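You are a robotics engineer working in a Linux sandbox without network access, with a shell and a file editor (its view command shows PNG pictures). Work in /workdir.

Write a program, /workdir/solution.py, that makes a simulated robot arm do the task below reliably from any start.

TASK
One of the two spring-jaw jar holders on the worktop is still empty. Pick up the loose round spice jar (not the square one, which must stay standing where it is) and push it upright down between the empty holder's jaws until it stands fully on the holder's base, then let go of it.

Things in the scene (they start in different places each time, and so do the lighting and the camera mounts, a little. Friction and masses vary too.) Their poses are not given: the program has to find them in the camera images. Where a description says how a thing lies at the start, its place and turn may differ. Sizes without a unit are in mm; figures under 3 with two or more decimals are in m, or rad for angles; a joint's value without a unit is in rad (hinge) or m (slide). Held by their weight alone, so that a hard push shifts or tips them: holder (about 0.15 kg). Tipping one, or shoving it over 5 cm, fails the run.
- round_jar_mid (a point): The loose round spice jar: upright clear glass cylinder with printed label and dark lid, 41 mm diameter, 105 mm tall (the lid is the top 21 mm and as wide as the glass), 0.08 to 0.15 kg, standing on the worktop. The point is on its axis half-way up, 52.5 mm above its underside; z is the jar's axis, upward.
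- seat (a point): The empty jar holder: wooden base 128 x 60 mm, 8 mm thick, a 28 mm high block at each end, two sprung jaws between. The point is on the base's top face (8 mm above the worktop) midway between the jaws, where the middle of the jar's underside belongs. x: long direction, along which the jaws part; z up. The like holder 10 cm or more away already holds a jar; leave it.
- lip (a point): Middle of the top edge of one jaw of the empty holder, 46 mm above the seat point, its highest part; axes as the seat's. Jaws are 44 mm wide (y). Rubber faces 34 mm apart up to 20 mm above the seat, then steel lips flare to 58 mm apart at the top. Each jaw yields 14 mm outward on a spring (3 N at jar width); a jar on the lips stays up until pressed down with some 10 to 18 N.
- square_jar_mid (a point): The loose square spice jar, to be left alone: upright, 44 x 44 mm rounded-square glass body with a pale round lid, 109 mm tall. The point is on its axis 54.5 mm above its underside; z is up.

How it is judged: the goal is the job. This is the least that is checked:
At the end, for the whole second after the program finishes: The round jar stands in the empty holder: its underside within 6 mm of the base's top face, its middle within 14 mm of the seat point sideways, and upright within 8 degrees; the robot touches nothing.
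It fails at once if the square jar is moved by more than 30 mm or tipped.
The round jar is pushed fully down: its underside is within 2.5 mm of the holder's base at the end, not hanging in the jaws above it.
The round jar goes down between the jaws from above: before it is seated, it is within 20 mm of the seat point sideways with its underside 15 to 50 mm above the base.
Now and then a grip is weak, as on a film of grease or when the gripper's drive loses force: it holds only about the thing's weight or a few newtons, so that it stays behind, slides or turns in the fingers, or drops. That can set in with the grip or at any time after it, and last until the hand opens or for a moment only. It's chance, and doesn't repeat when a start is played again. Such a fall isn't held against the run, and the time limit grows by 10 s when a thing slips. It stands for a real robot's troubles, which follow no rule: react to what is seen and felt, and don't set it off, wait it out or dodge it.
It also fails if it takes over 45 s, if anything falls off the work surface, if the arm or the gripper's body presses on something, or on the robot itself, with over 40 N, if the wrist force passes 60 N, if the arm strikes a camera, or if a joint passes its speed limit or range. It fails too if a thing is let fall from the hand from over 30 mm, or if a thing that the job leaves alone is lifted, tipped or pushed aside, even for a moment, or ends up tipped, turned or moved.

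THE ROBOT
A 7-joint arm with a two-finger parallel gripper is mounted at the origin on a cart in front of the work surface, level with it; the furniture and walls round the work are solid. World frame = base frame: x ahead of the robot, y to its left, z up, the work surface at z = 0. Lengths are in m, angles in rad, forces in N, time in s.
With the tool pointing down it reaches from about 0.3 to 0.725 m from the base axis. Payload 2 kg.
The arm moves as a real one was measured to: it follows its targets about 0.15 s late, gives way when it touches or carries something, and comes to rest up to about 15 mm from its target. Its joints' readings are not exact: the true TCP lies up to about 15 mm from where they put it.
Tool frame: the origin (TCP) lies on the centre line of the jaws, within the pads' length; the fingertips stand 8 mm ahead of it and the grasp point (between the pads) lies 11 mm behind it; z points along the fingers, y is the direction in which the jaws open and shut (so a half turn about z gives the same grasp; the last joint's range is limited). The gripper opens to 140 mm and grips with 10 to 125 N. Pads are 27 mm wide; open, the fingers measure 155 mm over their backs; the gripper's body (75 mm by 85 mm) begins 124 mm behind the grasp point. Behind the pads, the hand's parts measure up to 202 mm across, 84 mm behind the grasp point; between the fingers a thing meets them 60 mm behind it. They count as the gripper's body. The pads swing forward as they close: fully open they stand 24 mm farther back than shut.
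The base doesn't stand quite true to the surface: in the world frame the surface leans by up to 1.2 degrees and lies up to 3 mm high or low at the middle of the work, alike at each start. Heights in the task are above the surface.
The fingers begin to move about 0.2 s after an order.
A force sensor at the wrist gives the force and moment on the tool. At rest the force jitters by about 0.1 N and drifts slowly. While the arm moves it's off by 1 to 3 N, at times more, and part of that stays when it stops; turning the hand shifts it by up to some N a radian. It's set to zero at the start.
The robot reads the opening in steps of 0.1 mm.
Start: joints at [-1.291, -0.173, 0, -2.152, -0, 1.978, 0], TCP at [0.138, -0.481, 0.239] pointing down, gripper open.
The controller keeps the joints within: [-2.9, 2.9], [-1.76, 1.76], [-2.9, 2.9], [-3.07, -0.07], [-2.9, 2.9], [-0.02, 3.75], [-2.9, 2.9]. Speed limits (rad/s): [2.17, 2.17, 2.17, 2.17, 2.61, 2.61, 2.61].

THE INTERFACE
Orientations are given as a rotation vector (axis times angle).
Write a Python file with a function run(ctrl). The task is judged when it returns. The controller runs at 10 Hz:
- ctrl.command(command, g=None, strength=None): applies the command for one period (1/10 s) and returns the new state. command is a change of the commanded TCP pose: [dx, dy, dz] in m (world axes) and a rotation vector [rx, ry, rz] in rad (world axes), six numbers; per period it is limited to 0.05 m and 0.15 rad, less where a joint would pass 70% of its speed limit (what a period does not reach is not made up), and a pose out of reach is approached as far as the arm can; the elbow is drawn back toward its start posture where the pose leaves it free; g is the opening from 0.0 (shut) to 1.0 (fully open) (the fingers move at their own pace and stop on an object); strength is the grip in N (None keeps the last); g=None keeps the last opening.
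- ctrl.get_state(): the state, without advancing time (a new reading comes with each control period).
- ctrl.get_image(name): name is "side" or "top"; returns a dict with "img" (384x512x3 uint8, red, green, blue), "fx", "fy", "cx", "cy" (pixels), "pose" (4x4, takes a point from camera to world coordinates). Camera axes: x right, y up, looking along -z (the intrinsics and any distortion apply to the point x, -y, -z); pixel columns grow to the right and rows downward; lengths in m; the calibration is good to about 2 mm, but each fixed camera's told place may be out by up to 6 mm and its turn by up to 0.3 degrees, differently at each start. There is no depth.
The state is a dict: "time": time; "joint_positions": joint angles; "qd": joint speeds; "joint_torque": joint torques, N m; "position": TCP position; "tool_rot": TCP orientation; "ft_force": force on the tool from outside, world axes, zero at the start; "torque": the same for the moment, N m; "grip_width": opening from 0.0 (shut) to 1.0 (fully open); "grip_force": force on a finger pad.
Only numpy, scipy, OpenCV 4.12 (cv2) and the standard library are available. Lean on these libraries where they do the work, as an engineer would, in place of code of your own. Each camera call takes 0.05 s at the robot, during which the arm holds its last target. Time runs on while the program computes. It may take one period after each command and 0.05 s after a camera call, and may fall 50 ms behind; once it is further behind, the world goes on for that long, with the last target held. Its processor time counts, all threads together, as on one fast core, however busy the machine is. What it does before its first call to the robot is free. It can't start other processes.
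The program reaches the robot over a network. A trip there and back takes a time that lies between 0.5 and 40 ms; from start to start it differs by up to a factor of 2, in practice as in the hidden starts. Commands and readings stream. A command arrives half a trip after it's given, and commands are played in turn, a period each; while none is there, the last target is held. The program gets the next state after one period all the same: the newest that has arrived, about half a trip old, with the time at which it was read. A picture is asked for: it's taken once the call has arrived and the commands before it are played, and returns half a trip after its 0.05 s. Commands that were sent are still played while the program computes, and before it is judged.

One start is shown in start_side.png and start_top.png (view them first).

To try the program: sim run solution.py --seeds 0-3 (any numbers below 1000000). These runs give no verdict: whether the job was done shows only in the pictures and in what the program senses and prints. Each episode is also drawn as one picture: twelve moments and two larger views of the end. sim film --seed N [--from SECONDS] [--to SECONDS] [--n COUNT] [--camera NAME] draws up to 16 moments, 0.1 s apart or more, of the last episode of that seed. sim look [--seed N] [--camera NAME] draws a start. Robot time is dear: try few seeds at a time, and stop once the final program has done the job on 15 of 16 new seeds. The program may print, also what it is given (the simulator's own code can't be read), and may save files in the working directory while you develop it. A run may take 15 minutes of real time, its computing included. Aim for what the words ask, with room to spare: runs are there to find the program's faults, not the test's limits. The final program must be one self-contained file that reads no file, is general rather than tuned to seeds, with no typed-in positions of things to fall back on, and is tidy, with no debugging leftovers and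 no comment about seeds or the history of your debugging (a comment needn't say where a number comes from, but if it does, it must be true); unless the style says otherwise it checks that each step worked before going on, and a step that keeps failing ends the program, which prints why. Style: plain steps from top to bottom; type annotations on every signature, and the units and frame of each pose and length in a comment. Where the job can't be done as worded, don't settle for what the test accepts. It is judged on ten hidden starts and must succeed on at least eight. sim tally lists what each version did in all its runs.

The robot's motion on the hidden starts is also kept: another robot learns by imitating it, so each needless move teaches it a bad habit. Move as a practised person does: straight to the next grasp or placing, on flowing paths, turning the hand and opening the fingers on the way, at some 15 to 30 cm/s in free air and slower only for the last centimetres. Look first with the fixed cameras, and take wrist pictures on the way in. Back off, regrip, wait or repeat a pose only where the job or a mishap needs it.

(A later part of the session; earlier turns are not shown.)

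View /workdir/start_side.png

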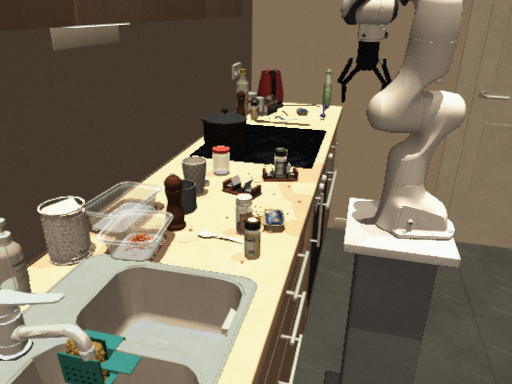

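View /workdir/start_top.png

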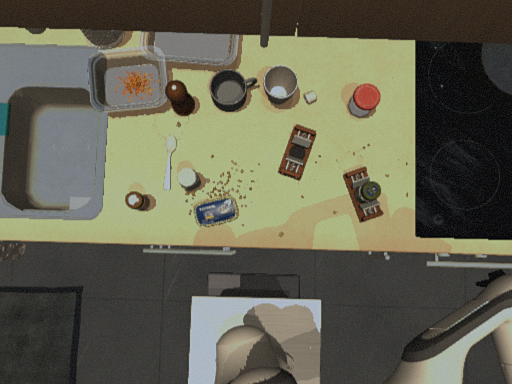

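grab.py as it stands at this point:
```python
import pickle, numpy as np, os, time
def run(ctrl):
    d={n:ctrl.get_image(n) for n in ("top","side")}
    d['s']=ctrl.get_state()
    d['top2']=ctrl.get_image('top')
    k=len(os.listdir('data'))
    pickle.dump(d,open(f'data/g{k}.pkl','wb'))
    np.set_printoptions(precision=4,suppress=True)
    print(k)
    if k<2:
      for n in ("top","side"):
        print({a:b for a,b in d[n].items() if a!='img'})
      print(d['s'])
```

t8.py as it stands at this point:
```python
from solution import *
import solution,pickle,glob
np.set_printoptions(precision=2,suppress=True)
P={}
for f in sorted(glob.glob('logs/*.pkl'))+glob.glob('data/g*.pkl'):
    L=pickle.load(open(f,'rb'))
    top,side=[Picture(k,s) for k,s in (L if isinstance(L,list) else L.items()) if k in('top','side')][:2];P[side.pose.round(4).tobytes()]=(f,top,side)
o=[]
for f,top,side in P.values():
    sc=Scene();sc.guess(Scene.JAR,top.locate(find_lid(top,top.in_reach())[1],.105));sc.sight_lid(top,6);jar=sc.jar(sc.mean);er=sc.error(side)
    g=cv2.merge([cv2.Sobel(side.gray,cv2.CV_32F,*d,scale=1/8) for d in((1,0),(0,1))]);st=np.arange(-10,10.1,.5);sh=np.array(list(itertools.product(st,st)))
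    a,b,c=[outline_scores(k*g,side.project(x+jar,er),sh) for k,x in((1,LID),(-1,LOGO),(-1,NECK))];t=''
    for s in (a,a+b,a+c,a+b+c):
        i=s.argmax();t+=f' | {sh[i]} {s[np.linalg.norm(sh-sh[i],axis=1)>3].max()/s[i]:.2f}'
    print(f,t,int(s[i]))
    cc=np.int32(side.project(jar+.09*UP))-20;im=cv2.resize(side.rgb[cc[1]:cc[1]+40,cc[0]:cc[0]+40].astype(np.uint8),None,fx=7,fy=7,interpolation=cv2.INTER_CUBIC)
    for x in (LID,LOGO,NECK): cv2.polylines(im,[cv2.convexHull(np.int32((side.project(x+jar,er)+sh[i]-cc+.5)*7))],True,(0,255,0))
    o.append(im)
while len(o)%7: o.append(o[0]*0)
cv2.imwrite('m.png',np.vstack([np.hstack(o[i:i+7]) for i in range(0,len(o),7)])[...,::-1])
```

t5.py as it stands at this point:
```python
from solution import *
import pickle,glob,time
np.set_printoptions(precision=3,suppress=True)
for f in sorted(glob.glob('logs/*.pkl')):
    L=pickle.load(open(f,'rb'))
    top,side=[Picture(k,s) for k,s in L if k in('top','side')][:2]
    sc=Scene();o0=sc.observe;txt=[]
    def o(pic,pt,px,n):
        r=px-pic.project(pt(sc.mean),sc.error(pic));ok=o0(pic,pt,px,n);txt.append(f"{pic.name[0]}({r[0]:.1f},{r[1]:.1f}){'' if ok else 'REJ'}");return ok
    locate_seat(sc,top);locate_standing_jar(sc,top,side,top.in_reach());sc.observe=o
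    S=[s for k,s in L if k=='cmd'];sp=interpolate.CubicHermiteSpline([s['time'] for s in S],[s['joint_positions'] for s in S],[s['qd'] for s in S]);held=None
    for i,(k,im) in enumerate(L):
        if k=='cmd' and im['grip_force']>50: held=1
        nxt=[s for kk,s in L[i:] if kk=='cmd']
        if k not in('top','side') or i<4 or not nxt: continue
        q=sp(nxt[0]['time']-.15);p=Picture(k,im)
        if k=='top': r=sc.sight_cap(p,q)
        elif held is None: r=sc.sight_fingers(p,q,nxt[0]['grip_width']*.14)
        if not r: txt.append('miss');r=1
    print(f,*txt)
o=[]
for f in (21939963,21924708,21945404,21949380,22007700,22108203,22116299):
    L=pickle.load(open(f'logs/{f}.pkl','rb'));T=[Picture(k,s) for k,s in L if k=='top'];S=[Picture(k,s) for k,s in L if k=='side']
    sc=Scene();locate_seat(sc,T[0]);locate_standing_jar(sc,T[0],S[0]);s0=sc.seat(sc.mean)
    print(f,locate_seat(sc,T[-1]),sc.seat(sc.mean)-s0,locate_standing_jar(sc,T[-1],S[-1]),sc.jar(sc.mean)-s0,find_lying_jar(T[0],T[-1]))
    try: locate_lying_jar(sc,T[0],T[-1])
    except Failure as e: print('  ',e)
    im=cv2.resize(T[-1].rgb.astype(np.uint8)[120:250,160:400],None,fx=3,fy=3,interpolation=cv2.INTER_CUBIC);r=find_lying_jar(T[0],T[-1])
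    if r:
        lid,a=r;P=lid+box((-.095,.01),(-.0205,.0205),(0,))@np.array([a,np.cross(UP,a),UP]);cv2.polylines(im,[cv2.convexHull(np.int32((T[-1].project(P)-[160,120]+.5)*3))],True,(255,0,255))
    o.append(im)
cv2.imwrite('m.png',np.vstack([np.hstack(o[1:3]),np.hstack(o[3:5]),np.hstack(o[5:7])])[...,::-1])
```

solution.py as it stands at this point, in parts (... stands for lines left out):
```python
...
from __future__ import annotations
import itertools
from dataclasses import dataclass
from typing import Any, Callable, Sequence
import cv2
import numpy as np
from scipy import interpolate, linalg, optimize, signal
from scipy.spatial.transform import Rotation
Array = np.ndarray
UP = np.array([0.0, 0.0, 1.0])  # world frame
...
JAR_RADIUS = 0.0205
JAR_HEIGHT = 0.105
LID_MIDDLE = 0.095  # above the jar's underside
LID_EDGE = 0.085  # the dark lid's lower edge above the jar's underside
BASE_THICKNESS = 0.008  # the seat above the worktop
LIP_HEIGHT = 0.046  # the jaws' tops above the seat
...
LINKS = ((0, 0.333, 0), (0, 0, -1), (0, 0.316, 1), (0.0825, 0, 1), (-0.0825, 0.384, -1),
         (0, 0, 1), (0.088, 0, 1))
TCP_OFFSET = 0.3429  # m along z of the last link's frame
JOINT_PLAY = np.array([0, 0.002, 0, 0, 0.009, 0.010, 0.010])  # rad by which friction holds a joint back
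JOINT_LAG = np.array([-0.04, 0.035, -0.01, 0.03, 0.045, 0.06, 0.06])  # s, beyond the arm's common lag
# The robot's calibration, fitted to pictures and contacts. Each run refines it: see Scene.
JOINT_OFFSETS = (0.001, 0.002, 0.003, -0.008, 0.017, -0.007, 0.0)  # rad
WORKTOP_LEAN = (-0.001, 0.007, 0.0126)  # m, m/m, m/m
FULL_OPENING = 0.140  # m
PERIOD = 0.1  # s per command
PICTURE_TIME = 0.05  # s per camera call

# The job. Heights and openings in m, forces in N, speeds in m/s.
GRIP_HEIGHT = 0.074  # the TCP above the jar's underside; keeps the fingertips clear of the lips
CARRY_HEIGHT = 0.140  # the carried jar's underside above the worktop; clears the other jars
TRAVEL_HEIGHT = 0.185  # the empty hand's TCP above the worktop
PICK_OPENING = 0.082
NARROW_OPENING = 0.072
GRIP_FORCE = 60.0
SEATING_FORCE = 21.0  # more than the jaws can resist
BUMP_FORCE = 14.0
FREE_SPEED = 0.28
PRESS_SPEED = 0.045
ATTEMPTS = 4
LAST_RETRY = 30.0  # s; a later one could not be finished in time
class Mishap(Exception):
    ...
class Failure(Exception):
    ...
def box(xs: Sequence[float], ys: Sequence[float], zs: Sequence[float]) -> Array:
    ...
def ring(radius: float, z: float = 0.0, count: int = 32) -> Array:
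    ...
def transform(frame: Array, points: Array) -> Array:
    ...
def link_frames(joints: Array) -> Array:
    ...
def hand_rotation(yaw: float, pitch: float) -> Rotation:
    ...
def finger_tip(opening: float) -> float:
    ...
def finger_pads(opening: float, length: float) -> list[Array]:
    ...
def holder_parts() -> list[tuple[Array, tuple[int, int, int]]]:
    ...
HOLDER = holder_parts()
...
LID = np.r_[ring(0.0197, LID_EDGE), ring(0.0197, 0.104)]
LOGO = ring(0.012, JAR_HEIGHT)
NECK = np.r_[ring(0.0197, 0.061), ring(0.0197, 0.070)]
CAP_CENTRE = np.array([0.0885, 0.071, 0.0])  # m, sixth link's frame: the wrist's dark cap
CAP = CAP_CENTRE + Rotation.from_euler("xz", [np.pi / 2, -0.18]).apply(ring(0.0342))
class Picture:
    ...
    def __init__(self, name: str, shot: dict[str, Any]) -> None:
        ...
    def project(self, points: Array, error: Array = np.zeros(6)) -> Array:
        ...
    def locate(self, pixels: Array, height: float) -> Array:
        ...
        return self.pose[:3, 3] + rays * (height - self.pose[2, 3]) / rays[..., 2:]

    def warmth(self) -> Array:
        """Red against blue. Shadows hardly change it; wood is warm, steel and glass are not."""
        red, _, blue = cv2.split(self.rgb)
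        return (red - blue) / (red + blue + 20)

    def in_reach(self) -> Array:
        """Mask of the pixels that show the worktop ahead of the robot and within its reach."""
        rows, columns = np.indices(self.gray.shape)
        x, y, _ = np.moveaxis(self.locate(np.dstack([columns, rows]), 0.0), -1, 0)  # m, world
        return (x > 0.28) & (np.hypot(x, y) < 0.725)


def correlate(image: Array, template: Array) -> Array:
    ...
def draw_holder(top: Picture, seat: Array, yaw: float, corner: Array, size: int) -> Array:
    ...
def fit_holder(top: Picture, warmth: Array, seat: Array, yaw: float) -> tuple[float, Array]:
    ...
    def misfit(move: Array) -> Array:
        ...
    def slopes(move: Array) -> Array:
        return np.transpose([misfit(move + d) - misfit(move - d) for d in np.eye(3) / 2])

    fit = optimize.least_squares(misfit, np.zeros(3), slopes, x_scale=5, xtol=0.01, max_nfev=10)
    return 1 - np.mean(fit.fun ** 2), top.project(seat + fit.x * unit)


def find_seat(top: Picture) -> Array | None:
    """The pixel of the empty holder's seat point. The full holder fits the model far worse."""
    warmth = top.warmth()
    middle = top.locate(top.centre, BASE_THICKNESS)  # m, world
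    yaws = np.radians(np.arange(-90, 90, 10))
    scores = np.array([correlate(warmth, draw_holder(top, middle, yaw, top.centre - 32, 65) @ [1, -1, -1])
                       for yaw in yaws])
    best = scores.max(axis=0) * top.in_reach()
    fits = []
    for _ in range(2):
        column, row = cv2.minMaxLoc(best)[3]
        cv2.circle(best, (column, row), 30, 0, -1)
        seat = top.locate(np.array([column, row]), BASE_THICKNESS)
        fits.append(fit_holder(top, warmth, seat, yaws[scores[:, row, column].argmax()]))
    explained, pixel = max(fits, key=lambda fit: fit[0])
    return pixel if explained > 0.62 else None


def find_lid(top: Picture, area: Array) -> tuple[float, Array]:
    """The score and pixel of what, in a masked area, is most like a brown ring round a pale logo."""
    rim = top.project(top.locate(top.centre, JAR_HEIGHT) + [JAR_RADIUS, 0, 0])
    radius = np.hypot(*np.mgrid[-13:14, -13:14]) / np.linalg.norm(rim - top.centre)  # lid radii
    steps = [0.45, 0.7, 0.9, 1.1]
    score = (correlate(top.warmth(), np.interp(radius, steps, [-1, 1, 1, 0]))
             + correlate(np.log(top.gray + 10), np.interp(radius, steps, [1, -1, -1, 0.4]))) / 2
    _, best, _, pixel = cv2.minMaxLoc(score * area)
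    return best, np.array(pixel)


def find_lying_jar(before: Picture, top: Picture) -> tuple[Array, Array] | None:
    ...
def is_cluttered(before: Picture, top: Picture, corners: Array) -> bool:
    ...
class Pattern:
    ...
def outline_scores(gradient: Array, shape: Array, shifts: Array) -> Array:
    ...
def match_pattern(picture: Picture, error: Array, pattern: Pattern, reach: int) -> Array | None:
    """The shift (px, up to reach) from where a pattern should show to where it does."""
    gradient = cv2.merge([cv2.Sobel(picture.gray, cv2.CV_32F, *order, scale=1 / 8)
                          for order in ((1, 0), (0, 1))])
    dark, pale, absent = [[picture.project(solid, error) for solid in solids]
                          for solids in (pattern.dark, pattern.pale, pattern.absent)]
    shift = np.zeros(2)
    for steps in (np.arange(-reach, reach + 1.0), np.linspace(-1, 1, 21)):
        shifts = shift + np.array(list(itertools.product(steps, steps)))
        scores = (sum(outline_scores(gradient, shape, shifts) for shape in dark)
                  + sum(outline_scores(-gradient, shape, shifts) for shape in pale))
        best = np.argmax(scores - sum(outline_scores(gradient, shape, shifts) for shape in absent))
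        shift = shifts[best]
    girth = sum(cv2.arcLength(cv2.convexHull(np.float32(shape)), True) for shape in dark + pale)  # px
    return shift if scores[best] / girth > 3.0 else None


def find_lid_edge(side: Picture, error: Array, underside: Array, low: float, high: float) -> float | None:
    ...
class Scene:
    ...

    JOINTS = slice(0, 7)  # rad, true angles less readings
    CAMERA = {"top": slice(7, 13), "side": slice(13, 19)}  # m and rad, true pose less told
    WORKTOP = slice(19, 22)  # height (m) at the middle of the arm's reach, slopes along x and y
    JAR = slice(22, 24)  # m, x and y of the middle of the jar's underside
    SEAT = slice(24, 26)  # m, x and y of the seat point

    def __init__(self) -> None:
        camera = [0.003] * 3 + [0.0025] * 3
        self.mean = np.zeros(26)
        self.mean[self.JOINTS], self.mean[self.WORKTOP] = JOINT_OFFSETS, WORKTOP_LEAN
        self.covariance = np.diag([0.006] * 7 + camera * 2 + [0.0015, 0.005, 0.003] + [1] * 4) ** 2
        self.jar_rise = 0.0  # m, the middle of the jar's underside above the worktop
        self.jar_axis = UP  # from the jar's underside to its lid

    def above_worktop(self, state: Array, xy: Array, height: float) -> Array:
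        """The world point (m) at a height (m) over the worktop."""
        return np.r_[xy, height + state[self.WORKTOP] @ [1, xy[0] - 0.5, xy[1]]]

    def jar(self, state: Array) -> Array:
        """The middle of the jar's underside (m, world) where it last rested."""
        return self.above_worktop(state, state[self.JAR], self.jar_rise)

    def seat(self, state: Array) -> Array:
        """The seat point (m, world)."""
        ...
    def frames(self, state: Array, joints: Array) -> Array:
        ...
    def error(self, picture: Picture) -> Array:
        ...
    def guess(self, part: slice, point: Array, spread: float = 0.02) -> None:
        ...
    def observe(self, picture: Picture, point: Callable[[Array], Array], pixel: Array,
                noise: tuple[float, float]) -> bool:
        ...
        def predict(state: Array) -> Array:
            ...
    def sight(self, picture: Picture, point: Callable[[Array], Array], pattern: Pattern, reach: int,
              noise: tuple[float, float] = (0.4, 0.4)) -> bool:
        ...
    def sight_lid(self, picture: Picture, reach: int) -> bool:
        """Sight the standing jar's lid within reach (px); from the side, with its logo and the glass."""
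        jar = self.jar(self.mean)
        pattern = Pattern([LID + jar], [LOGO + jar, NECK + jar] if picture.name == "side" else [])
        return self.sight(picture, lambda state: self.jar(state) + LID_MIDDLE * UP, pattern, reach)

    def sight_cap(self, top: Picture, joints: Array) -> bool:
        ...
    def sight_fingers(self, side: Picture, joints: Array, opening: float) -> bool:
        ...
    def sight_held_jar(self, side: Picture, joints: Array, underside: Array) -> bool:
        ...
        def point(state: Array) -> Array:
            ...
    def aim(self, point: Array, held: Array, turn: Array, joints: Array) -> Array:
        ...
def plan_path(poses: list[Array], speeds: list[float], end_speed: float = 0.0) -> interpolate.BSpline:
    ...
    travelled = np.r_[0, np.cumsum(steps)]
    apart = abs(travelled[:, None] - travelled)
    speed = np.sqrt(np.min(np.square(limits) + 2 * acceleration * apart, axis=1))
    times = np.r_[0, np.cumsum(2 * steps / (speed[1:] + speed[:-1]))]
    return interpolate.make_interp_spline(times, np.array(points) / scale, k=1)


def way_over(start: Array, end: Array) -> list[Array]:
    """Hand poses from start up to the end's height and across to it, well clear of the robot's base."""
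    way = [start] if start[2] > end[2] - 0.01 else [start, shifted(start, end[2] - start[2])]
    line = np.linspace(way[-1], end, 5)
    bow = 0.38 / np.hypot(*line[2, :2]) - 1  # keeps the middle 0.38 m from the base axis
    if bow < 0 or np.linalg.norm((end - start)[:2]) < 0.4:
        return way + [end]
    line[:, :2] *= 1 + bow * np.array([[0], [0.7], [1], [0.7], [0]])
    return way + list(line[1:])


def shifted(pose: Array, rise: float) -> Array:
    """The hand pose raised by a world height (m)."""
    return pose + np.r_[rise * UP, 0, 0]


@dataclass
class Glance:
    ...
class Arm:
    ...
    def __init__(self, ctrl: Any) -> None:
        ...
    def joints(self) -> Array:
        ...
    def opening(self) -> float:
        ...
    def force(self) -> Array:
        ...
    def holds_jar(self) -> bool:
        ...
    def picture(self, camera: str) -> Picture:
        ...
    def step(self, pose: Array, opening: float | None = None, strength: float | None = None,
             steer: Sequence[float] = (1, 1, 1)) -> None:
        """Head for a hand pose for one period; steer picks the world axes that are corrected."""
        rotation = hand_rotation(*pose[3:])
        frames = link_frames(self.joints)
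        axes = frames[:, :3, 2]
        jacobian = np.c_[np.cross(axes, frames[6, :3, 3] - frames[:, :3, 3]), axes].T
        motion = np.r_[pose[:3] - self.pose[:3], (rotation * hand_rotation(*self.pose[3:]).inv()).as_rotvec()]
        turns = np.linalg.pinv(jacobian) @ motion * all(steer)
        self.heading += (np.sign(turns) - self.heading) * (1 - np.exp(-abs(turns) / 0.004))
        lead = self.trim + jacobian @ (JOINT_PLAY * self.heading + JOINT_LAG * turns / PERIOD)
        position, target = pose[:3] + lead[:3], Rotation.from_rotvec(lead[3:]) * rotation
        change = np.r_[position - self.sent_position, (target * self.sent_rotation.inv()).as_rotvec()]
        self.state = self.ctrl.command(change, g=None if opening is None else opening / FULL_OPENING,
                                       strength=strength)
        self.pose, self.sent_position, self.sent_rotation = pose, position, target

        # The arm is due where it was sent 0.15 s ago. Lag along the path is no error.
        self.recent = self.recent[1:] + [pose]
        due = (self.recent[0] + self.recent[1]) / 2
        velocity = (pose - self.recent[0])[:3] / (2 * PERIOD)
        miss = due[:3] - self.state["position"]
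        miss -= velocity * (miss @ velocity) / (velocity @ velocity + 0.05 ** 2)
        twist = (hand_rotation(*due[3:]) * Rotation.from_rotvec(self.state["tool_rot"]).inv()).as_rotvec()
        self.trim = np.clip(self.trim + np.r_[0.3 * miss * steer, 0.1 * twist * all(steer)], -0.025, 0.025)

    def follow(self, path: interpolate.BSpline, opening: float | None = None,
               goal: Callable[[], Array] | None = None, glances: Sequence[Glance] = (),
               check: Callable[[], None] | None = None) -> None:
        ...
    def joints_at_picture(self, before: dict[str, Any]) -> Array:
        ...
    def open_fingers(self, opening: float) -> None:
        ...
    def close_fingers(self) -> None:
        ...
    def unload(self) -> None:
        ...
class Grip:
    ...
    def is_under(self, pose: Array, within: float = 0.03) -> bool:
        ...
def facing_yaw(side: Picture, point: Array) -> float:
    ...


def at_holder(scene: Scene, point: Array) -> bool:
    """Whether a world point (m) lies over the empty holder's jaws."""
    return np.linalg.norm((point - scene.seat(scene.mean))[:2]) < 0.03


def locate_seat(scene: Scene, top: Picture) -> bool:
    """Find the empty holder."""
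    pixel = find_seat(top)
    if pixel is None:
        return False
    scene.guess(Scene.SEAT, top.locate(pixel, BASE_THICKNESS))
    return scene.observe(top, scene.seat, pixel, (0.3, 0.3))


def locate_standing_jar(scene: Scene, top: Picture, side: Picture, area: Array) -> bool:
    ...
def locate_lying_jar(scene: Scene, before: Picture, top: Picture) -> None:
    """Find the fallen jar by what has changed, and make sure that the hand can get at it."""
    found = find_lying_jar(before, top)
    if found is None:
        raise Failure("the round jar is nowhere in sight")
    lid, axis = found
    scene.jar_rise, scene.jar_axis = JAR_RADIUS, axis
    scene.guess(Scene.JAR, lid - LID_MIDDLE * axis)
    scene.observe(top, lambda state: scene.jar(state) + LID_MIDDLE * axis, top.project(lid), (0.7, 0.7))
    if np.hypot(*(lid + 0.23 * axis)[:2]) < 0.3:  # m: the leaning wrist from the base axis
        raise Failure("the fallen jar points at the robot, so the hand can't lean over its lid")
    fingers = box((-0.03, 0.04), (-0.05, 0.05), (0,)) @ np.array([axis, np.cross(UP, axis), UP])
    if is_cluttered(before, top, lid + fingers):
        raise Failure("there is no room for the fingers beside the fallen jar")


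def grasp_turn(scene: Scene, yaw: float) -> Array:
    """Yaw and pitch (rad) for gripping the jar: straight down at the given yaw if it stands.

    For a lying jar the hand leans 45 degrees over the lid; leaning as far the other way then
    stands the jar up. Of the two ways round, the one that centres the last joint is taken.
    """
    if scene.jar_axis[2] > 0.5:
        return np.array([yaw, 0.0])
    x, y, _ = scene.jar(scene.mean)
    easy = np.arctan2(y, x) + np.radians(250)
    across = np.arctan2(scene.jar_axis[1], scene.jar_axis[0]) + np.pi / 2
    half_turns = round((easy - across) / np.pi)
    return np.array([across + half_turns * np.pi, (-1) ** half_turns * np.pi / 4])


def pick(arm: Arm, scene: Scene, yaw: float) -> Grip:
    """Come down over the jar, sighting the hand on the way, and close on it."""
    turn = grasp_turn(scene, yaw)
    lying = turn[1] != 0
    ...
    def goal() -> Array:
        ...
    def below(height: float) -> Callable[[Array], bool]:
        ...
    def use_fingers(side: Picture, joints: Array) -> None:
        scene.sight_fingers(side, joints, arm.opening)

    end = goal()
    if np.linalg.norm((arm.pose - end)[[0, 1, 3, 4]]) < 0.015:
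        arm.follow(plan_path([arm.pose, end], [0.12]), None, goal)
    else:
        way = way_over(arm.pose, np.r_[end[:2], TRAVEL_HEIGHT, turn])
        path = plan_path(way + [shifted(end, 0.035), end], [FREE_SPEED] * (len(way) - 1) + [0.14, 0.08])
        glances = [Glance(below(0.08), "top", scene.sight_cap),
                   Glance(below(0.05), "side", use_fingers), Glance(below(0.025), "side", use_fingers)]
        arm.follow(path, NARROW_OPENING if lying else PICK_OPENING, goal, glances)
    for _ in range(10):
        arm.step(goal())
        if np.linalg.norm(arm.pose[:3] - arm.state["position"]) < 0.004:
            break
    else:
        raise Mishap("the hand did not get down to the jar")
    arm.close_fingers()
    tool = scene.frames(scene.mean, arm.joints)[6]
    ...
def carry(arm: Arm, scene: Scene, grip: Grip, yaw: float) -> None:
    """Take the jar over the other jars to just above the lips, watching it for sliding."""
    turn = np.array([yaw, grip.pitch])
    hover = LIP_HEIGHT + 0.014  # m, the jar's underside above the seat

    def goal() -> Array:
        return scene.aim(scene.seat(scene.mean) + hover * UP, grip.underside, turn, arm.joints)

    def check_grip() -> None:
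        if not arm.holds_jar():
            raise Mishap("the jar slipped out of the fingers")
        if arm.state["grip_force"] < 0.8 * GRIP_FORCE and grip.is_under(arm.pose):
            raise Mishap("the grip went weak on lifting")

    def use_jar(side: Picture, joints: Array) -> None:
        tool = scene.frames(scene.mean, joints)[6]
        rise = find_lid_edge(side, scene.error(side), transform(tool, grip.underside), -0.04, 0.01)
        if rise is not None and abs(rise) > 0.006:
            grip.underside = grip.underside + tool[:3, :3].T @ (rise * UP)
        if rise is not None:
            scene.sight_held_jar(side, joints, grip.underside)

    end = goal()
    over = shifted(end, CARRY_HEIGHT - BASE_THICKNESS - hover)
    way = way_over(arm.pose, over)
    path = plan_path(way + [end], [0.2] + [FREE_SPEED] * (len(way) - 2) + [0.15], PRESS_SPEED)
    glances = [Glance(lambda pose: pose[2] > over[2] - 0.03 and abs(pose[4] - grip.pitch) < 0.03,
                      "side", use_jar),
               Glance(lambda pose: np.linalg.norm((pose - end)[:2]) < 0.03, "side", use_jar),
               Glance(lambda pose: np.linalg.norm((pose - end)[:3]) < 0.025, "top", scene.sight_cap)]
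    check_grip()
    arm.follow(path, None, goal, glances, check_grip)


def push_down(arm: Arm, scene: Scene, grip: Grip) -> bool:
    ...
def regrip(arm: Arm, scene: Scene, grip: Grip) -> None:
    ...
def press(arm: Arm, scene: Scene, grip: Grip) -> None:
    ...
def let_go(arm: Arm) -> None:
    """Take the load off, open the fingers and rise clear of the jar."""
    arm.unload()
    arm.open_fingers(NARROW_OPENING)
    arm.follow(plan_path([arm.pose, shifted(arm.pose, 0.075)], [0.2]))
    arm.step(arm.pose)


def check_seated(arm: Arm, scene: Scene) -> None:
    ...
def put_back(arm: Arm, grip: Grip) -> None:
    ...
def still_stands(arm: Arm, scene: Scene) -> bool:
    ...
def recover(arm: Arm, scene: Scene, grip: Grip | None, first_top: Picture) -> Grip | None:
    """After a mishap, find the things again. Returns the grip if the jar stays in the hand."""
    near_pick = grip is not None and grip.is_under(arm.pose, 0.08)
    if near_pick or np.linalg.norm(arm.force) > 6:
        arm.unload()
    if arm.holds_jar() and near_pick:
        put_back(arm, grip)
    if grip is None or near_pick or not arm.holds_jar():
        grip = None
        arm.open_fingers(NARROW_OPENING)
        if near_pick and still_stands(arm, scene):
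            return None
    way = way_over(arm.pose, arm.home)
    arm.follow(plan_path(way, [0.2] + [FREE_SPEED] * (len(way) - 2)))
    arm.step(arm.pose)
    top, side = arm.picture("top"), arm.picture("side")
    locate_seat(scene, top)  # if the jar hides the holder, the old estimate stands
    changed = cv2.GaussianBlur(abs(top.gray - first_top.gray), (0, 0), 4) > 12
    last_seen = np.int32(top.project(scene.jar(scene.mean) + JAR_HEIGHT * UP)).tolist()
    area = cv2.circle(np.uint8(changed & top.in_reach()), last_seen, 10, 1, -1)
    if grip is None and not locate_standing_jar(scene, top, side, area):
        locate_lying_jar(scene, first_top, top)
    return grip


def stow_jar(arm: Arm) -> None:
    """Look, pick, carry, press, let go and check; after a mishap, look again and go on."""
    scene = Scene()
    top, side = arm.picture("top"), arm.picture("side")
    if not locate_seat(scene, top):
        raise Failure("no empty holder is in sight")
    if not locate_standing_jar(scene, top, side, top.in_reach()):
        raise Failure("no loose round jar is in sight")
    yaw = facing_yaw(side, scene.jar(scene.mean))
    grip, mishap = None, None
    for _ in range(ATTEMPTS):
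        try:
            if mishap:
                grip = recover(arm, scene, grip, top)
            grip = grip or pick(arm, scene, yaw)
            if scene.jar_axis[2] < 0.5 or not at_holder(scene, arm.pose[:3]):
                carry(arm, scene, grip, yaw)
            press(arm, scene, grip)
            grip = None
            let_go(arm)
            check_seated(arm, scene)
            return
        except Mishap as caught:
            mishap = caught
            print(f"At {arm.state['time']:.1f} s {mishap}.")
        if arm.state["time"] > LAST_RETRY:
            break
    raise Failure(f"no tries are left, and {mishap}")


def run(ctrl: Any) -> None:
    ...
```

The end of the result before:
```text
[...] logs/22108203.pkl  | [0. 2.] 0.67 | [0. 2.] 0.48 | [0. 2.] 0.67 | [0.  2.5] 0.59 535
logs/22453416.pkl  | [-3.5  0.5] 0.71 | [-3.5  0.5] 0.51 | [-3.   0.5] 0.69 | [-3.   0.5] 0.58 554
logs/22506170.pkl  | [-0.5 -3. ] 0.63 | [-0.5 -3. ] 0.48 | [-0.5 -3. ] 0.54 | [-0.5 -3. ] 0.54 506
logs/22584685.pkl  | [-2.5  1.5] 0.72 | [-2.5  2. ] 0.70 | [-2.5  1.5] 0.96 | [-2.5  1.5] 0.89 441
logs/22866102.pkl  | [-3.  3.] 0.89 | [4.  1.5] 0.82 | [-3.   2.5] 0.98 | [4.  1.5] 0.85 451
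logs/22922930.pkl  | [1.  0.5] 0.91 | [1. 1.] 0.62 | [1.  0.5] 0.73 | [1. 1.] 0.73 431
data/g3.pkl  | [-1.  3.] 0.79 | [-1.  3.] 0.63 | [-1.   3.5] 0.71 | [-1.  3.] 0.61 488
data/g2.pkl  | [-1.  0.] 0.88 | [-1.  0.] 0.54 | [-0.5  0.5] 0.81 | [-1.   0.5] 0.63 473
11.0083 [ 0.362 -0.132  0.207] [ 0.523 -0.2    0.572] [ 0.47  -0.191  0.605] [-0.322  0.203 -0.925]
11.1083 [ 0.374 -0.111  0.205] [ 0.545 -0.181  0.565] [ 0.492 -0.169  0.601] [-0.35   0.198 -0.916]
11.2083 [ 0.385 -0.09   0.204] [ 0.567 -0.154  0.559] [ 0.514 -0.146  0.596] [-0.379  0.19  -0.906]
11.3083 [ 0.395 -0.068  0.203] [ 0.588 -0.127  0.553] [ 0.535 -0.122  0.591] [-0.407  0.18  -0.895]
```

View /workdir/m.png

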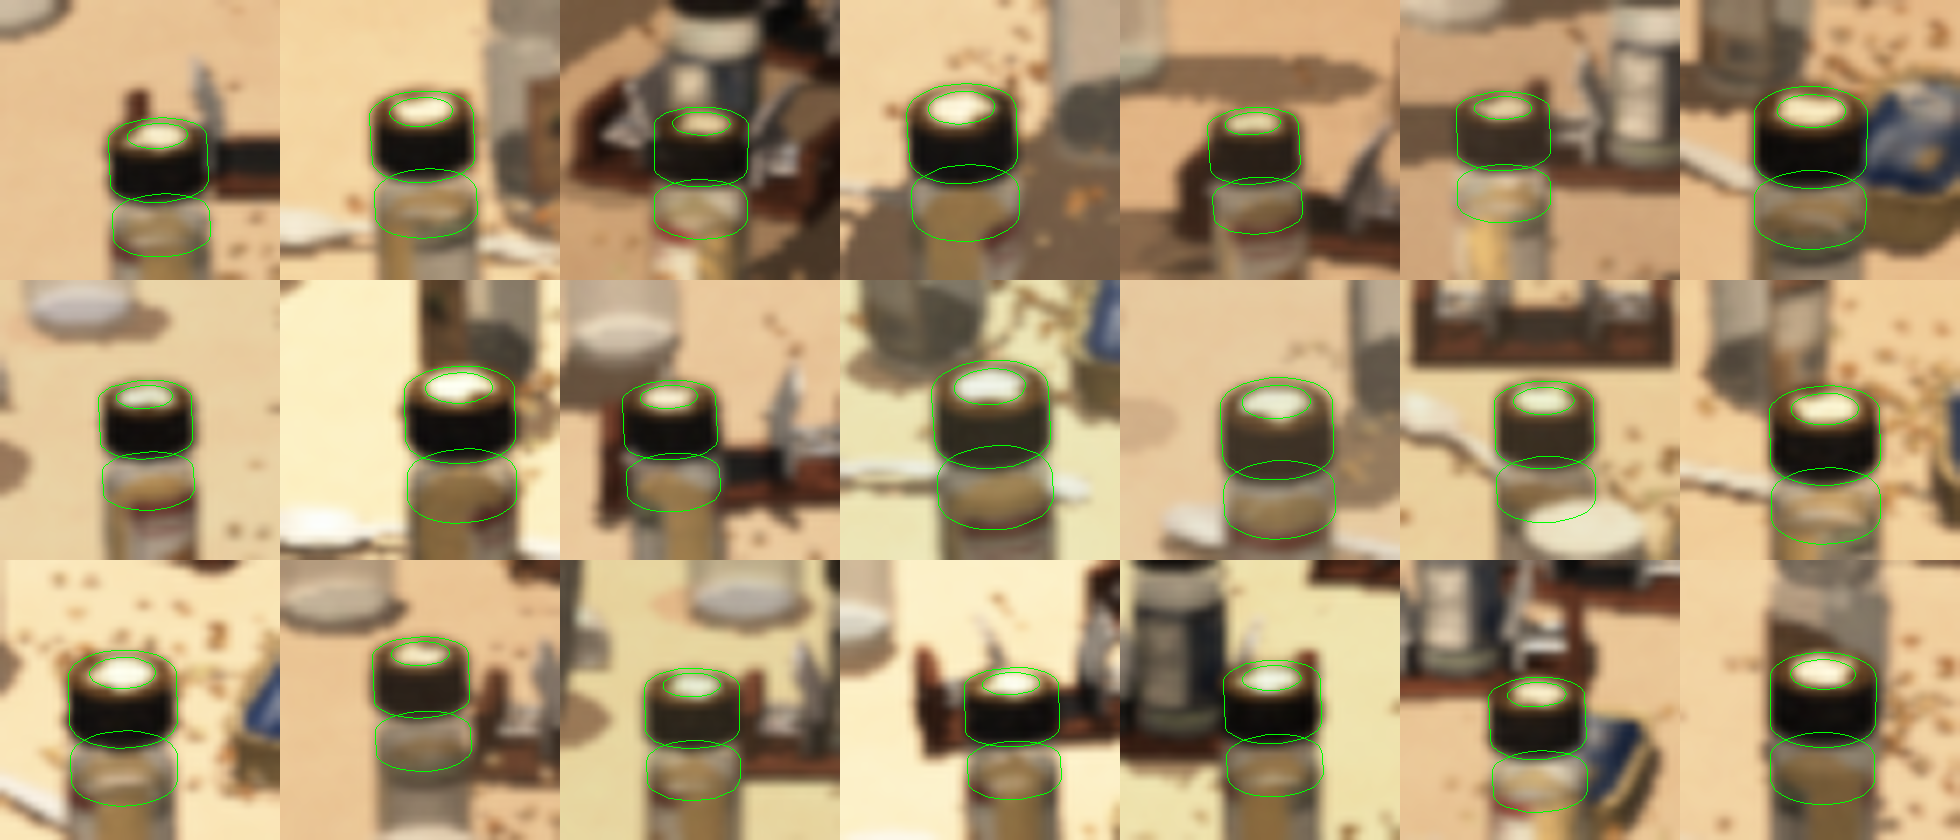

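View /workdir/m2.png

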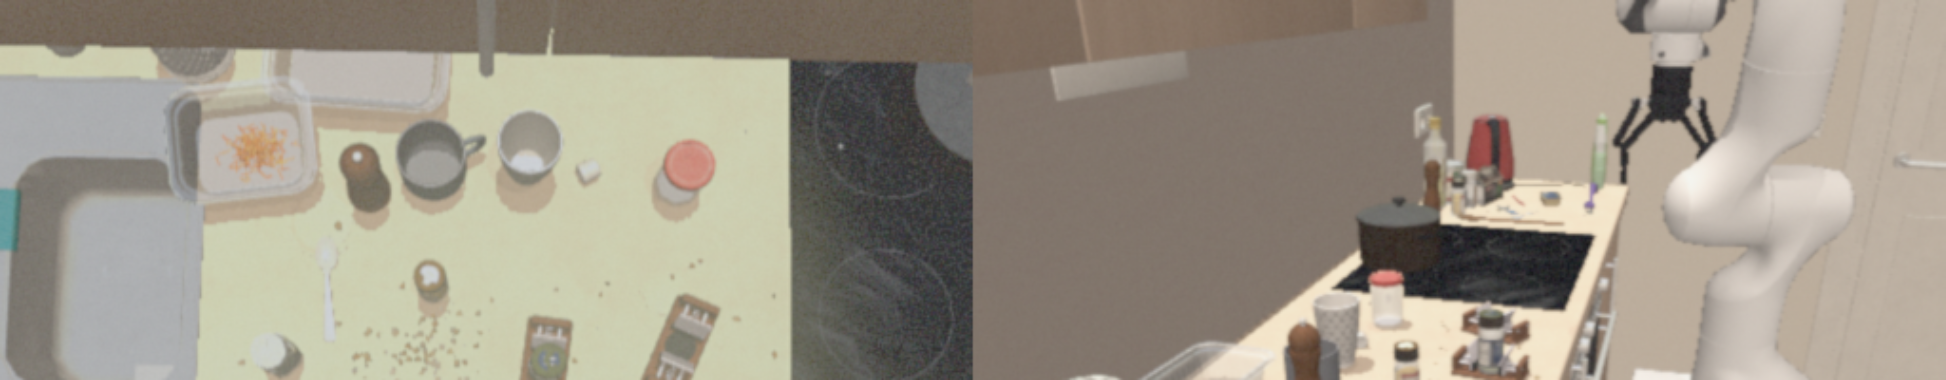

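```bash
cd /workdir; sim run grab.py --seeds 13,16 | grep -c ran; for s in $(seq 100 159); do f=$(sim look --seed $s --camera top | awk '{print $2}'); mv $f looks/t$s.png; done; cat > t9.py <<'E'
from solution import *
import pickle,glob
np.set_printoptions(precision=3,suppress=True)
top,side=pickle.load(open('ts.pkl','rb'))
for z in (.45,.5,.55,.6,.7): print(z,top.locate(np.array([256,27.5]),z),top.locate(np.array([256,39.]),z),[side.locate(np.array(p),z) for p in ((0,40.),(238,10.))])
for f in sorted(glob.glob('data/g*.pkl')):
    t=Picture('top',pickle.load(open(f,'rb'))['top']);print(f,t.locate(find_seat(t),.008))
d=pickle.load(open('data/g1.pkl','rb'))['top'];R=[]
for f in glob.glob('looks/*.png'):
    d['img']=cv2.imread(f)[...,::-1];t=Picture('top',d)
    g=cv2.blur(t.gray[225:275,200:330],(1,1)).mean(1);edge=225+np.argmin(np.diff(np.log(g+10)))+.5  # worktop front edge
    dx=.28-t.locate(np.array([265,edge]),0)[0]
    px=find_seat(t);sc,lp=find_lid(t,t.in_reach())
    if px is None: print('NO SEAT',f);continue
    ex=fit_holder
    R.append((f,t.locate(px,.008)[0]+dx,t.locate(px,.008)[1],t.locate(lp,.105)[0]+dx,t.locate(lp,.105)[1],sc))
for k in (1,3): print([(r[0][7:-4],round(r[k],3),round(r[k+1],2)) for r in sorted(R,key=lambda r:-r[k])[:8]])
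print(np.array([r[1:] for r in R]).min(0),np.array([r[1:] for r in R]).max(0),len(R))
t=Picture('top',pickle.load(open('data/g1.pkl','rb'))['top']);g=t.gray[225:275,200:330].mean(1);print(t.locate(np.array([265,225+np.argmin(np.diff(np.log(g+10)))+.5]),0))
E
python3 t9.py | sed 's/np.float64//g'
```

```text
2
0.45 [0.64  0.006 0.45 ] [0.619 0.006 0.45 ] [array([ 1.516, -0.26 ,  0.45 ]), array([ 1.291, -2.675,  0.45 ])]
0.5 [0.62  0.005 0.5  ] [0.6   0.005 0.5  ] [array([1.107, 0.157, 0.5  ]), array([ 0.948, -1.557,  0.5  ])]
0.55 [0.6   0.004 0.55 ] [0.581 0.004 0.55 ] [array([0.699, 0.575, 0.55 ]), array([ 0.605, -0.439,  0.55 ])]
0.6 [0.58  0.003 0.6  ] [0.562 0.003 0.6  ] [array([0.291, 0.993, 0.6  ]), array([0.261, 0.679, 0.6  ])]
0.7 [0.54  0.001 0.7  ] [0.524 0.001 0.7  ] [array([-0.526,  1.829,  0.7  ]), array([-0.425,  2.914,  0.7  ])]
data/g0.pkl [ 0.42  -0.302  0.008]
data/g1.pkl [ 0.453 -0.043  0.008]
data/g2.pkl [ 0.453 -0.116  0.008]
data/g3.pkl [ 0.472 -0.257  0.008]
data/g5.pkl [ 0.529 -0.062  0.008]
data/g6.pkl [ 0.513 -0.08   0.008]
[('13', (0.535), (-0.06)), ('16', (0.522), (-0.07)), ('14', (0.522), (-0.01)), ('8', (0.514), (-0.11)), ('108', (0.51), (-0.09)), ('103', (0.505), (-0.08)), ('155', (0.503), (-0.05)), ('112', (0.501), (-0.13))]
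[('117', (0.517), (0.14)), ('4', (0.511), (0.14)), ('107', (0.504), (0.11)), ('119', (0.504), (0.21)), ('6', (0.499), (0.1)), ('121', (0.497), (0.11)), ('131', (0.491), (0.08)), ('26', (0.483), (0.15))]
[ 0.354 -0.291  0.351  0.057  0.508] [0.535 0.037 0.517 0.388 0.807] 84
[0.276 0.006 0.   ]
```

```bash
cd /workdir; cat > t10.py <<'E'
from solution import *
import solution,pickle,glob
d=pickle.load(open('data/g1.pkl','rb'))['top'];R=[]
fh=solution.fit_holder;F=[]
def w(*a): r=fh(*a);F.append(r[0]);return r
solution.fit_holder=w
for f in glob.glob('looks/*.png'):
    d['img']=cv2.imread(f)[...,::-1];t=Picture('top',d);F.clear()
    px=find_seat(t);area=t.in_reach();sc,lp=find_lid(t,area);s2,p2=find_lid(t,cv2.circle(np.uint8(area),lp.tolist(),15,0,-1))
    im=np.ascontiguousarray(d['img']);cv2.circle(im,lp.tolist(),14,(255,0,255));cv2.circle(im,np.int32(px).tolist(),3,(0,255,0));cv2.circle(im,p2.tolist(),14,(0,255,255))
    R.append((f[7:-4],sc,s2,max(F),min(F),im[60:250,90:430]))
fm=lambda r:(r[0],)+tuple(round(float(x),2) for x in r[1:5])
A=sorted(R,key=lambda r:r[1]-r[2])[:6];B=sorted(R,key=lambda r:r[3]-r[4])[:3];C=sorted(R,key=lambda r:r[3])[:3]
for X in (A,B,C): print([fm(r) for r in X])
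o=[r[5] for r in A+B+C];cv2.imwrite('m.png',cv2.resize(np.vstack([np.hstack(o[i:i+3]) for i in range(0,12,3)])[...,::-1],None,fx=1.9,fy=1.9))
E
python3 t10.py
```

View /workdir/m.png

```text
[('124', 0.51, 0.45, 0.88, 0.58), ('142', 0.57, 0.51, 0.79, 0.54), ('24', 0.66, 0.55, 0.8, 0.4), ('101', 0.64, 0.5, 0.79, 0.55), ('16', 0.71, 0.57, 0.78, 0.51), ('9', 0.71, 0.55, 0.79, 0.53)]
[('121', 0.72, 0.44, 0.82, 0.65), ('6', 0.75, 0.57, 0.74, 0.56), ('125', 0.73, 0.49, 0.72, 0.53)]
[('125', 0.73, 0.49, 0.72, 0.53), ('113', 0.76, 0.5, 0.73, 0.48), ('100', 0.76, 0.45, 0.73, 0.5)]
```

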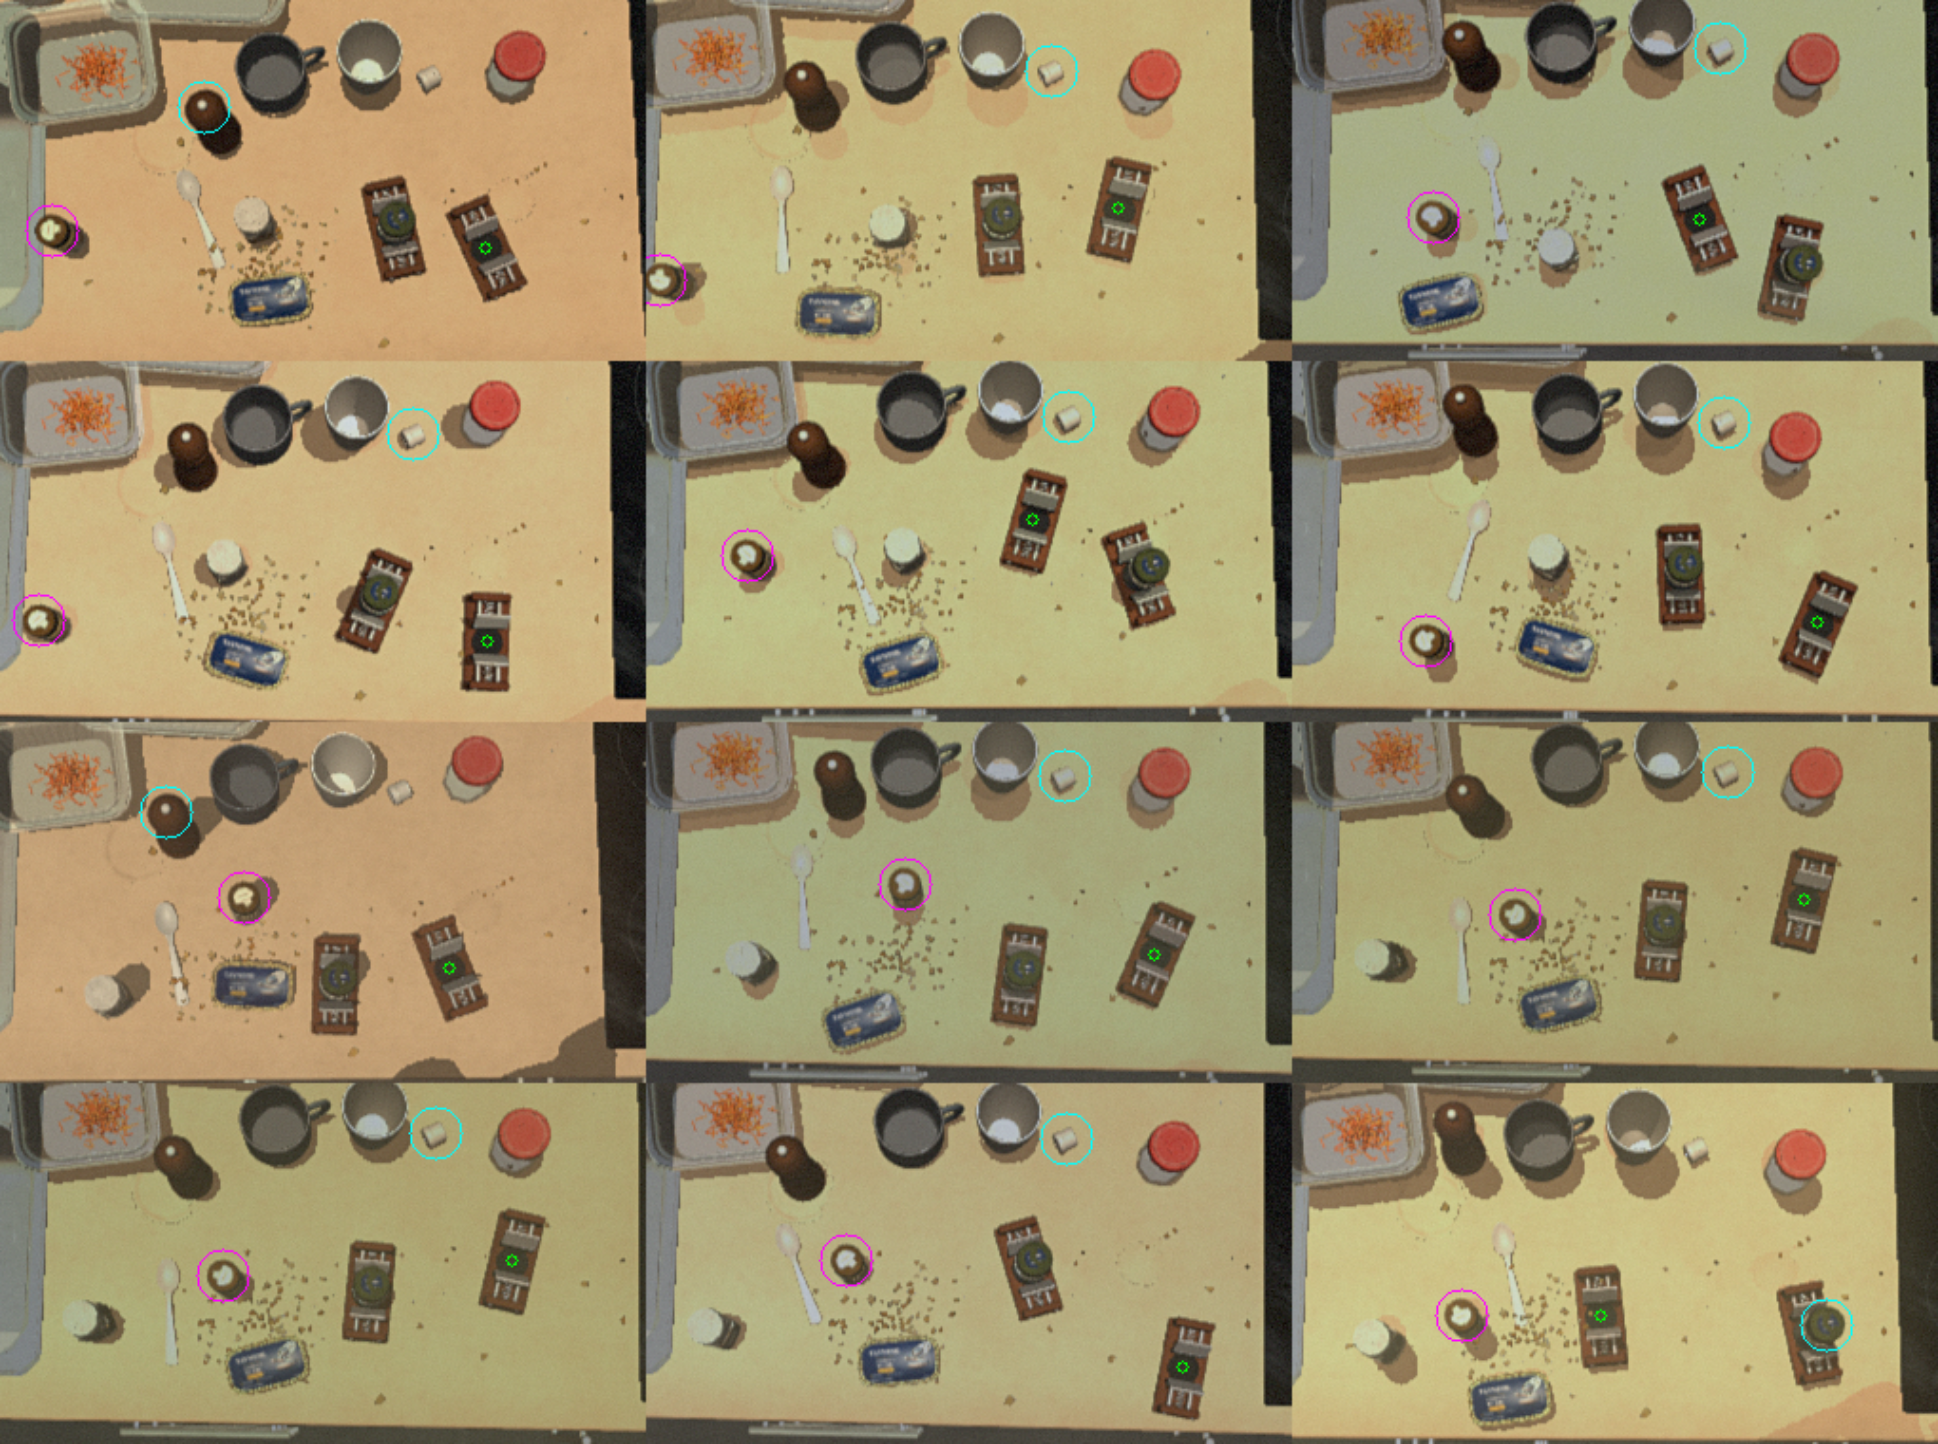

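```bash
cd /workdir; python3 - <<'E'
s=open('solution.py').read()
def rep(a,b):
    global s
    assert s.count(a)==1,(s.count(a),a); s=s.replace(a,b)
def between(a,b,new):
    global s
    i=s.index(a);j=s.index(b,i) if b else len(s); s=s[:i]+new+s[j:]
between("    steps = [0.45, 0.7, 0.9, 1.1]","    _, best, _, pixel","""    steps = [0.45, 0.7, 0.9, 1.1]
    shade = np.log(top.gray + 10)
    logo, brown = radius < 0.45, abs(radius - 0.85) < 0.12
    contrast = cv2.filter2D(shade, -1, logo / logo.sum() - brown / brown.sum())
    score = (correlate(top.warmth(), np.interp(radius, steps, [-1, 1, 1, 0])[6:-6, 6:-6])
             + correlate(shade, np.interp(radius, steps, [1, -1, -1, 0.4])) + np.clip(contrast, -1, 1)) / 3
""")
rep("[LOGO + jar, NECK + jar]","[LOGO + jar]")
rep("from the side, with its logo and the glass.","from the side, together with its logo.")
rep("""                  + sum(outline_scores(-gradient, shape, shifts) for shape in pale))""","""                  + 2 * sum(outline_scores(-gradient, shape, shifts) for shape in pale))""")
rep("""    \"\"\"The shift (px, up to reach) from where a pattern should show to where it does.\"\"\"""","""    \"\"\"The shift (px, up to reach) from where a pattern should show to where it does.

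    Pale marks count double: they are small, but the clutter is mostly dark.
    \"\"\"""")
rep("for shape in dark + pale)  # px","for shape in dark + 2 * pale)  # px")
# cabinet
rep("FULL_OPENING = 0.140","CABINET_LIMIT = 0.49  # m: beyond this world x a raised wrist nears the wall cabinet's handles\nFULL_OPENING = 0.140")
between("def way_over","def shifted",'''def way_over(start: Array, end: Array) -> list[Array]:
    """Hand poses from start up to the end's height and across, clear of the base and the cabinet."""
    way = [start] if start[2] > end[2] - 0.01 else [start, shifted(start, end[2] - start[2])]
    line = np.linspace(way[-1], end, 5)
    bow = 0.38 / np.hypot(*line[2, :2]) - 1  # keeps the middle 0.38 m from the base axis
    if bow > 0 and np.linalg.norm((end - start)[:2]) > 0.4:
        line[:, :2] *= 1 + bow * np.array([[0], [0.7], [1], [0.7], [0]])
        way += list(line[1:-1])
    return [start] + [np.r_[min(pose[0], CABINET_LIMIT), pose[1:]] for pose in way[1:] + [end]]


''')
rep("shifted(arm.pose, 0.075)","shifted(arm.pose, 0.06)")
rep("-0.025, 0.025)","-0.035, 0.035)")
rep("""    if np.hypot(*(lid + 0.23 * axis)[:2]) < 0.3:  # m: the leaning wrist from the base axis
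        raise Failure("the fallen jar points at the robot, so the hand can't lean over its lid")
""","""    wrist = lid + 0.26 * axis  # m, world: under the wrist when the hand leans over the lid
    if np.hypot(*wrist[:2]) < 0.3 or wrist[0] > CABINET_LIMIT + 0.04:
        raise Failure("the fallen jar points at the robot or the cabinet, so the hand can't lean over it")
""")
between("    For a lying jar the hand leans","def pick(",'''    For a lying jar the hand leans 45 degrees over the lid; leaning as far the other way then
    stands the jar up.
    """
    if scene.jar_axis[2] > 0.5:
        return np.array([yaw, 0.0])
    across = np.arctan2(scene.jar_axis[1], scene.jar_axis[0]) + np.pi / 2
    half_turns = round((yaw - across) / np.pi)
    return np.array([across + half_turns * np.pi, (-1) ** half_turns * np.pi / 4])


''')
rep("""    turn = np.array([yaw, grip.pitch])
""","""    turn = np.array([np.pi if grip.pitch else yaw, grip.pitch])  # a leaning hand leans along the cabinet
""")
rep("""        if np.linalg.norm(arm.pose[:3] - arm.state["position"]) < 0.004:
            break
""","""        if np.linalg.norm(arm.pose[:3] - arm.state["position"]) < 0.004:
            break
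        if lying and arm.force[2] > 4:  # the fingertips have touched down
            arm.unload()
            break
""")
rep("""def locate_seat(scene: Scene, top: Picture) -> bool:
    \"\"\"Find the empty holder.\"\"\"
    pixel = find_seat(top)
""","""def locate_seat(scene: Scene, top: Picture, area: Array) -> bool:
    \"\"\"Find the empty holder in a masked area of the top picture.\"\"\"
    pixel = find_seat(top, area)
""")
rep('''def find_seat(top: Picture) -> Array | None:
    """The pixel of the empty holder's seat point. The full holder fits the model far worse."""''','''def find_seat(top: Picture, area: Array) -> Array | None:
    """The pixel, in a masked area, of the empty holder's seat point; the full holder fits worse."""''')
rep("scores.max(axis=0) * top.in_reach()","(scores.max(axis=0) + 1) * area")
rep("if not locate_seat(scene, top):","if not locate_seat(scene, top, top.in_reach()):")
rep("""    locate_seat(scene, top)  # if the jar hides the holder, the old estimate stands
    changed = cv2.GaussianBlur(abs(top.gray - first_top.gray), (0, 0), 4) > 12
    last_seen = np.int32(top.project(scene.jar(scene.mean) + JAR_HEIGHT * UP)).tolist()
    area = cv2.circle(np.uint8(changed & top.in_reach()), last_seen, 10, 1, -1)
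    if grip is None and not locate_standing_jar(scene, top, side, area):
        locate_lying_jar(scene, first_top, top)
    return grip
""","""    near_seat = top.around(scene.seat(scene.mean), 20)
    if grip:  # the jar missed the jaws, so some sighting was wrong
        scene.reset_calibration()
        if not locate_seat(scene, top, near_seat):
            raise Failure("the empty holder is no longer in sight")
        return grip
    locate_seat(scene, top, near_seat)  # if the jar hides the holder, the old estimate stands
    changed = cv2.GaussianBlur(abs(top.gray - first_top.gray), (0, 0), 4) > 12
    area = changed & top.in_reach() | top.around(scene.jar(scene.mean) + JAR_HEIGHT * UP, 10)
    if not locate_standing_jar(scene, top, side, area):
        locate_lying_jar(scene, first_top, top)
    return None
""")
rep('''    def in_reach(self)''','''    def around(self, point: Array, radius: int) -> Array:
        """Mask of the pixels within a radius (px) of a world point (m)."""
        centre = np.round(self.project(point)).astype(int).tolist()
        return cv2.circle(np.zeros(self.gray.shape, np.uint8), centre, radius, 1, -1) > 0

    def in_reach(self)''')
between("    def __init__(self) -> None:\n        camera","    def above_worktop",'''    def __init__(self) -> None:
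        self.mean = np.zeros(26)
        self.reset_calibration()
        self.jar_rise = 0.0  # m, the middle of the jar's underside above the worktop
        self.jar_axis = UP  # from the jar's underside to its lid

    def reset_calibration(self) -> None:
        """Forget what sightings have told about the joints, the cameras and the worktop."""
        camera = [0.003] * 3 + [0.0025] * 3  # m and rad
        self.mean[:self.JAR.start] = np.r_[JOINT_OFFSETS, np.zeros(12), WORKTOP_LEAN]
        self.covariance = np.diag([0.005] * 7 + camera * 2 + [0.0015, 0.005, 0.003] + [0.02] * 4) ** 2

''')
open('solution.py','w').write(s)
E
sed -i 's/find_seat(t)/find_seat(t,t.in_reach())/' t10.py; python3 t10.py; python3 - <<'E'
from solution import *
import pickle
for f in (21939963,21924708,21945404,21949380,22007700,22108203,22116299,22453416,22506170,22584685,22840248,22922930):
    L=pickle.load(open(f'logs/{f}.pkl','rb'));T=[Picture(k,s) for k,s in L if k=='top'];a,t=T[0],T[-1]
    ch=cv2.GaussianBlur(abs(t.gray-a.gray),(0,0),4)>12;print(f,find_lid(t,ch&t.in_reach()|t.around(a.locate(find_lid(a,a.in_reach())[1],.1),10)))
E
```

```text
[('24', 0.72, 0.53, 0.8, 0.4), ('115', 0.69, 0.49, 0.82, 0.52), ('124', 0.72, 0.5, 0.88, 0.58), ('158', 0.73, 0.5, 0.81, 0.44), ('6', 0.74, 0.51, 0.74, 0.56), ('134', 0.76, 0.53, 0.87, 0.52)]
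[('121', 0.78, 0.43, 0.82, 0.65), ('6', 0.74, 0.51, 0.74, 0.56), ('125', 0.73, 0.48, 0.72, 0.53)]
[('125', 0.73, 0.48, 0.72, 0.53), ('113', 0.76, 0.48, 0.73, 0.48), ('100', 0.77, 0.48, 0.73, 0.5)]
21939963 (0.7502239346504211, array([294, 140]))
21924708 (0.5233483910560608, array([239, 180]))
21945404 (0.4498222768306732, array([223, 217]))
21949380 (0.5575189590454102, array([231, 167]))
22007700 (0.549388587474823, array([325, 142]))
22108203 (0.48760366439819336, array([339, 168]))
22116299 (0.527357280254364, array([351, 140]))
22453416 (0.7748174667358398, array([411, 184]))
22506170 (0.7249673008918762, array([371, 174]))
22584685 (0.7557721734046936, array([367, 180]))
22840248 (0.4986001253128052, array([218, 128]))
22922930 (0.5293365120887756, array([183, 196]))
```

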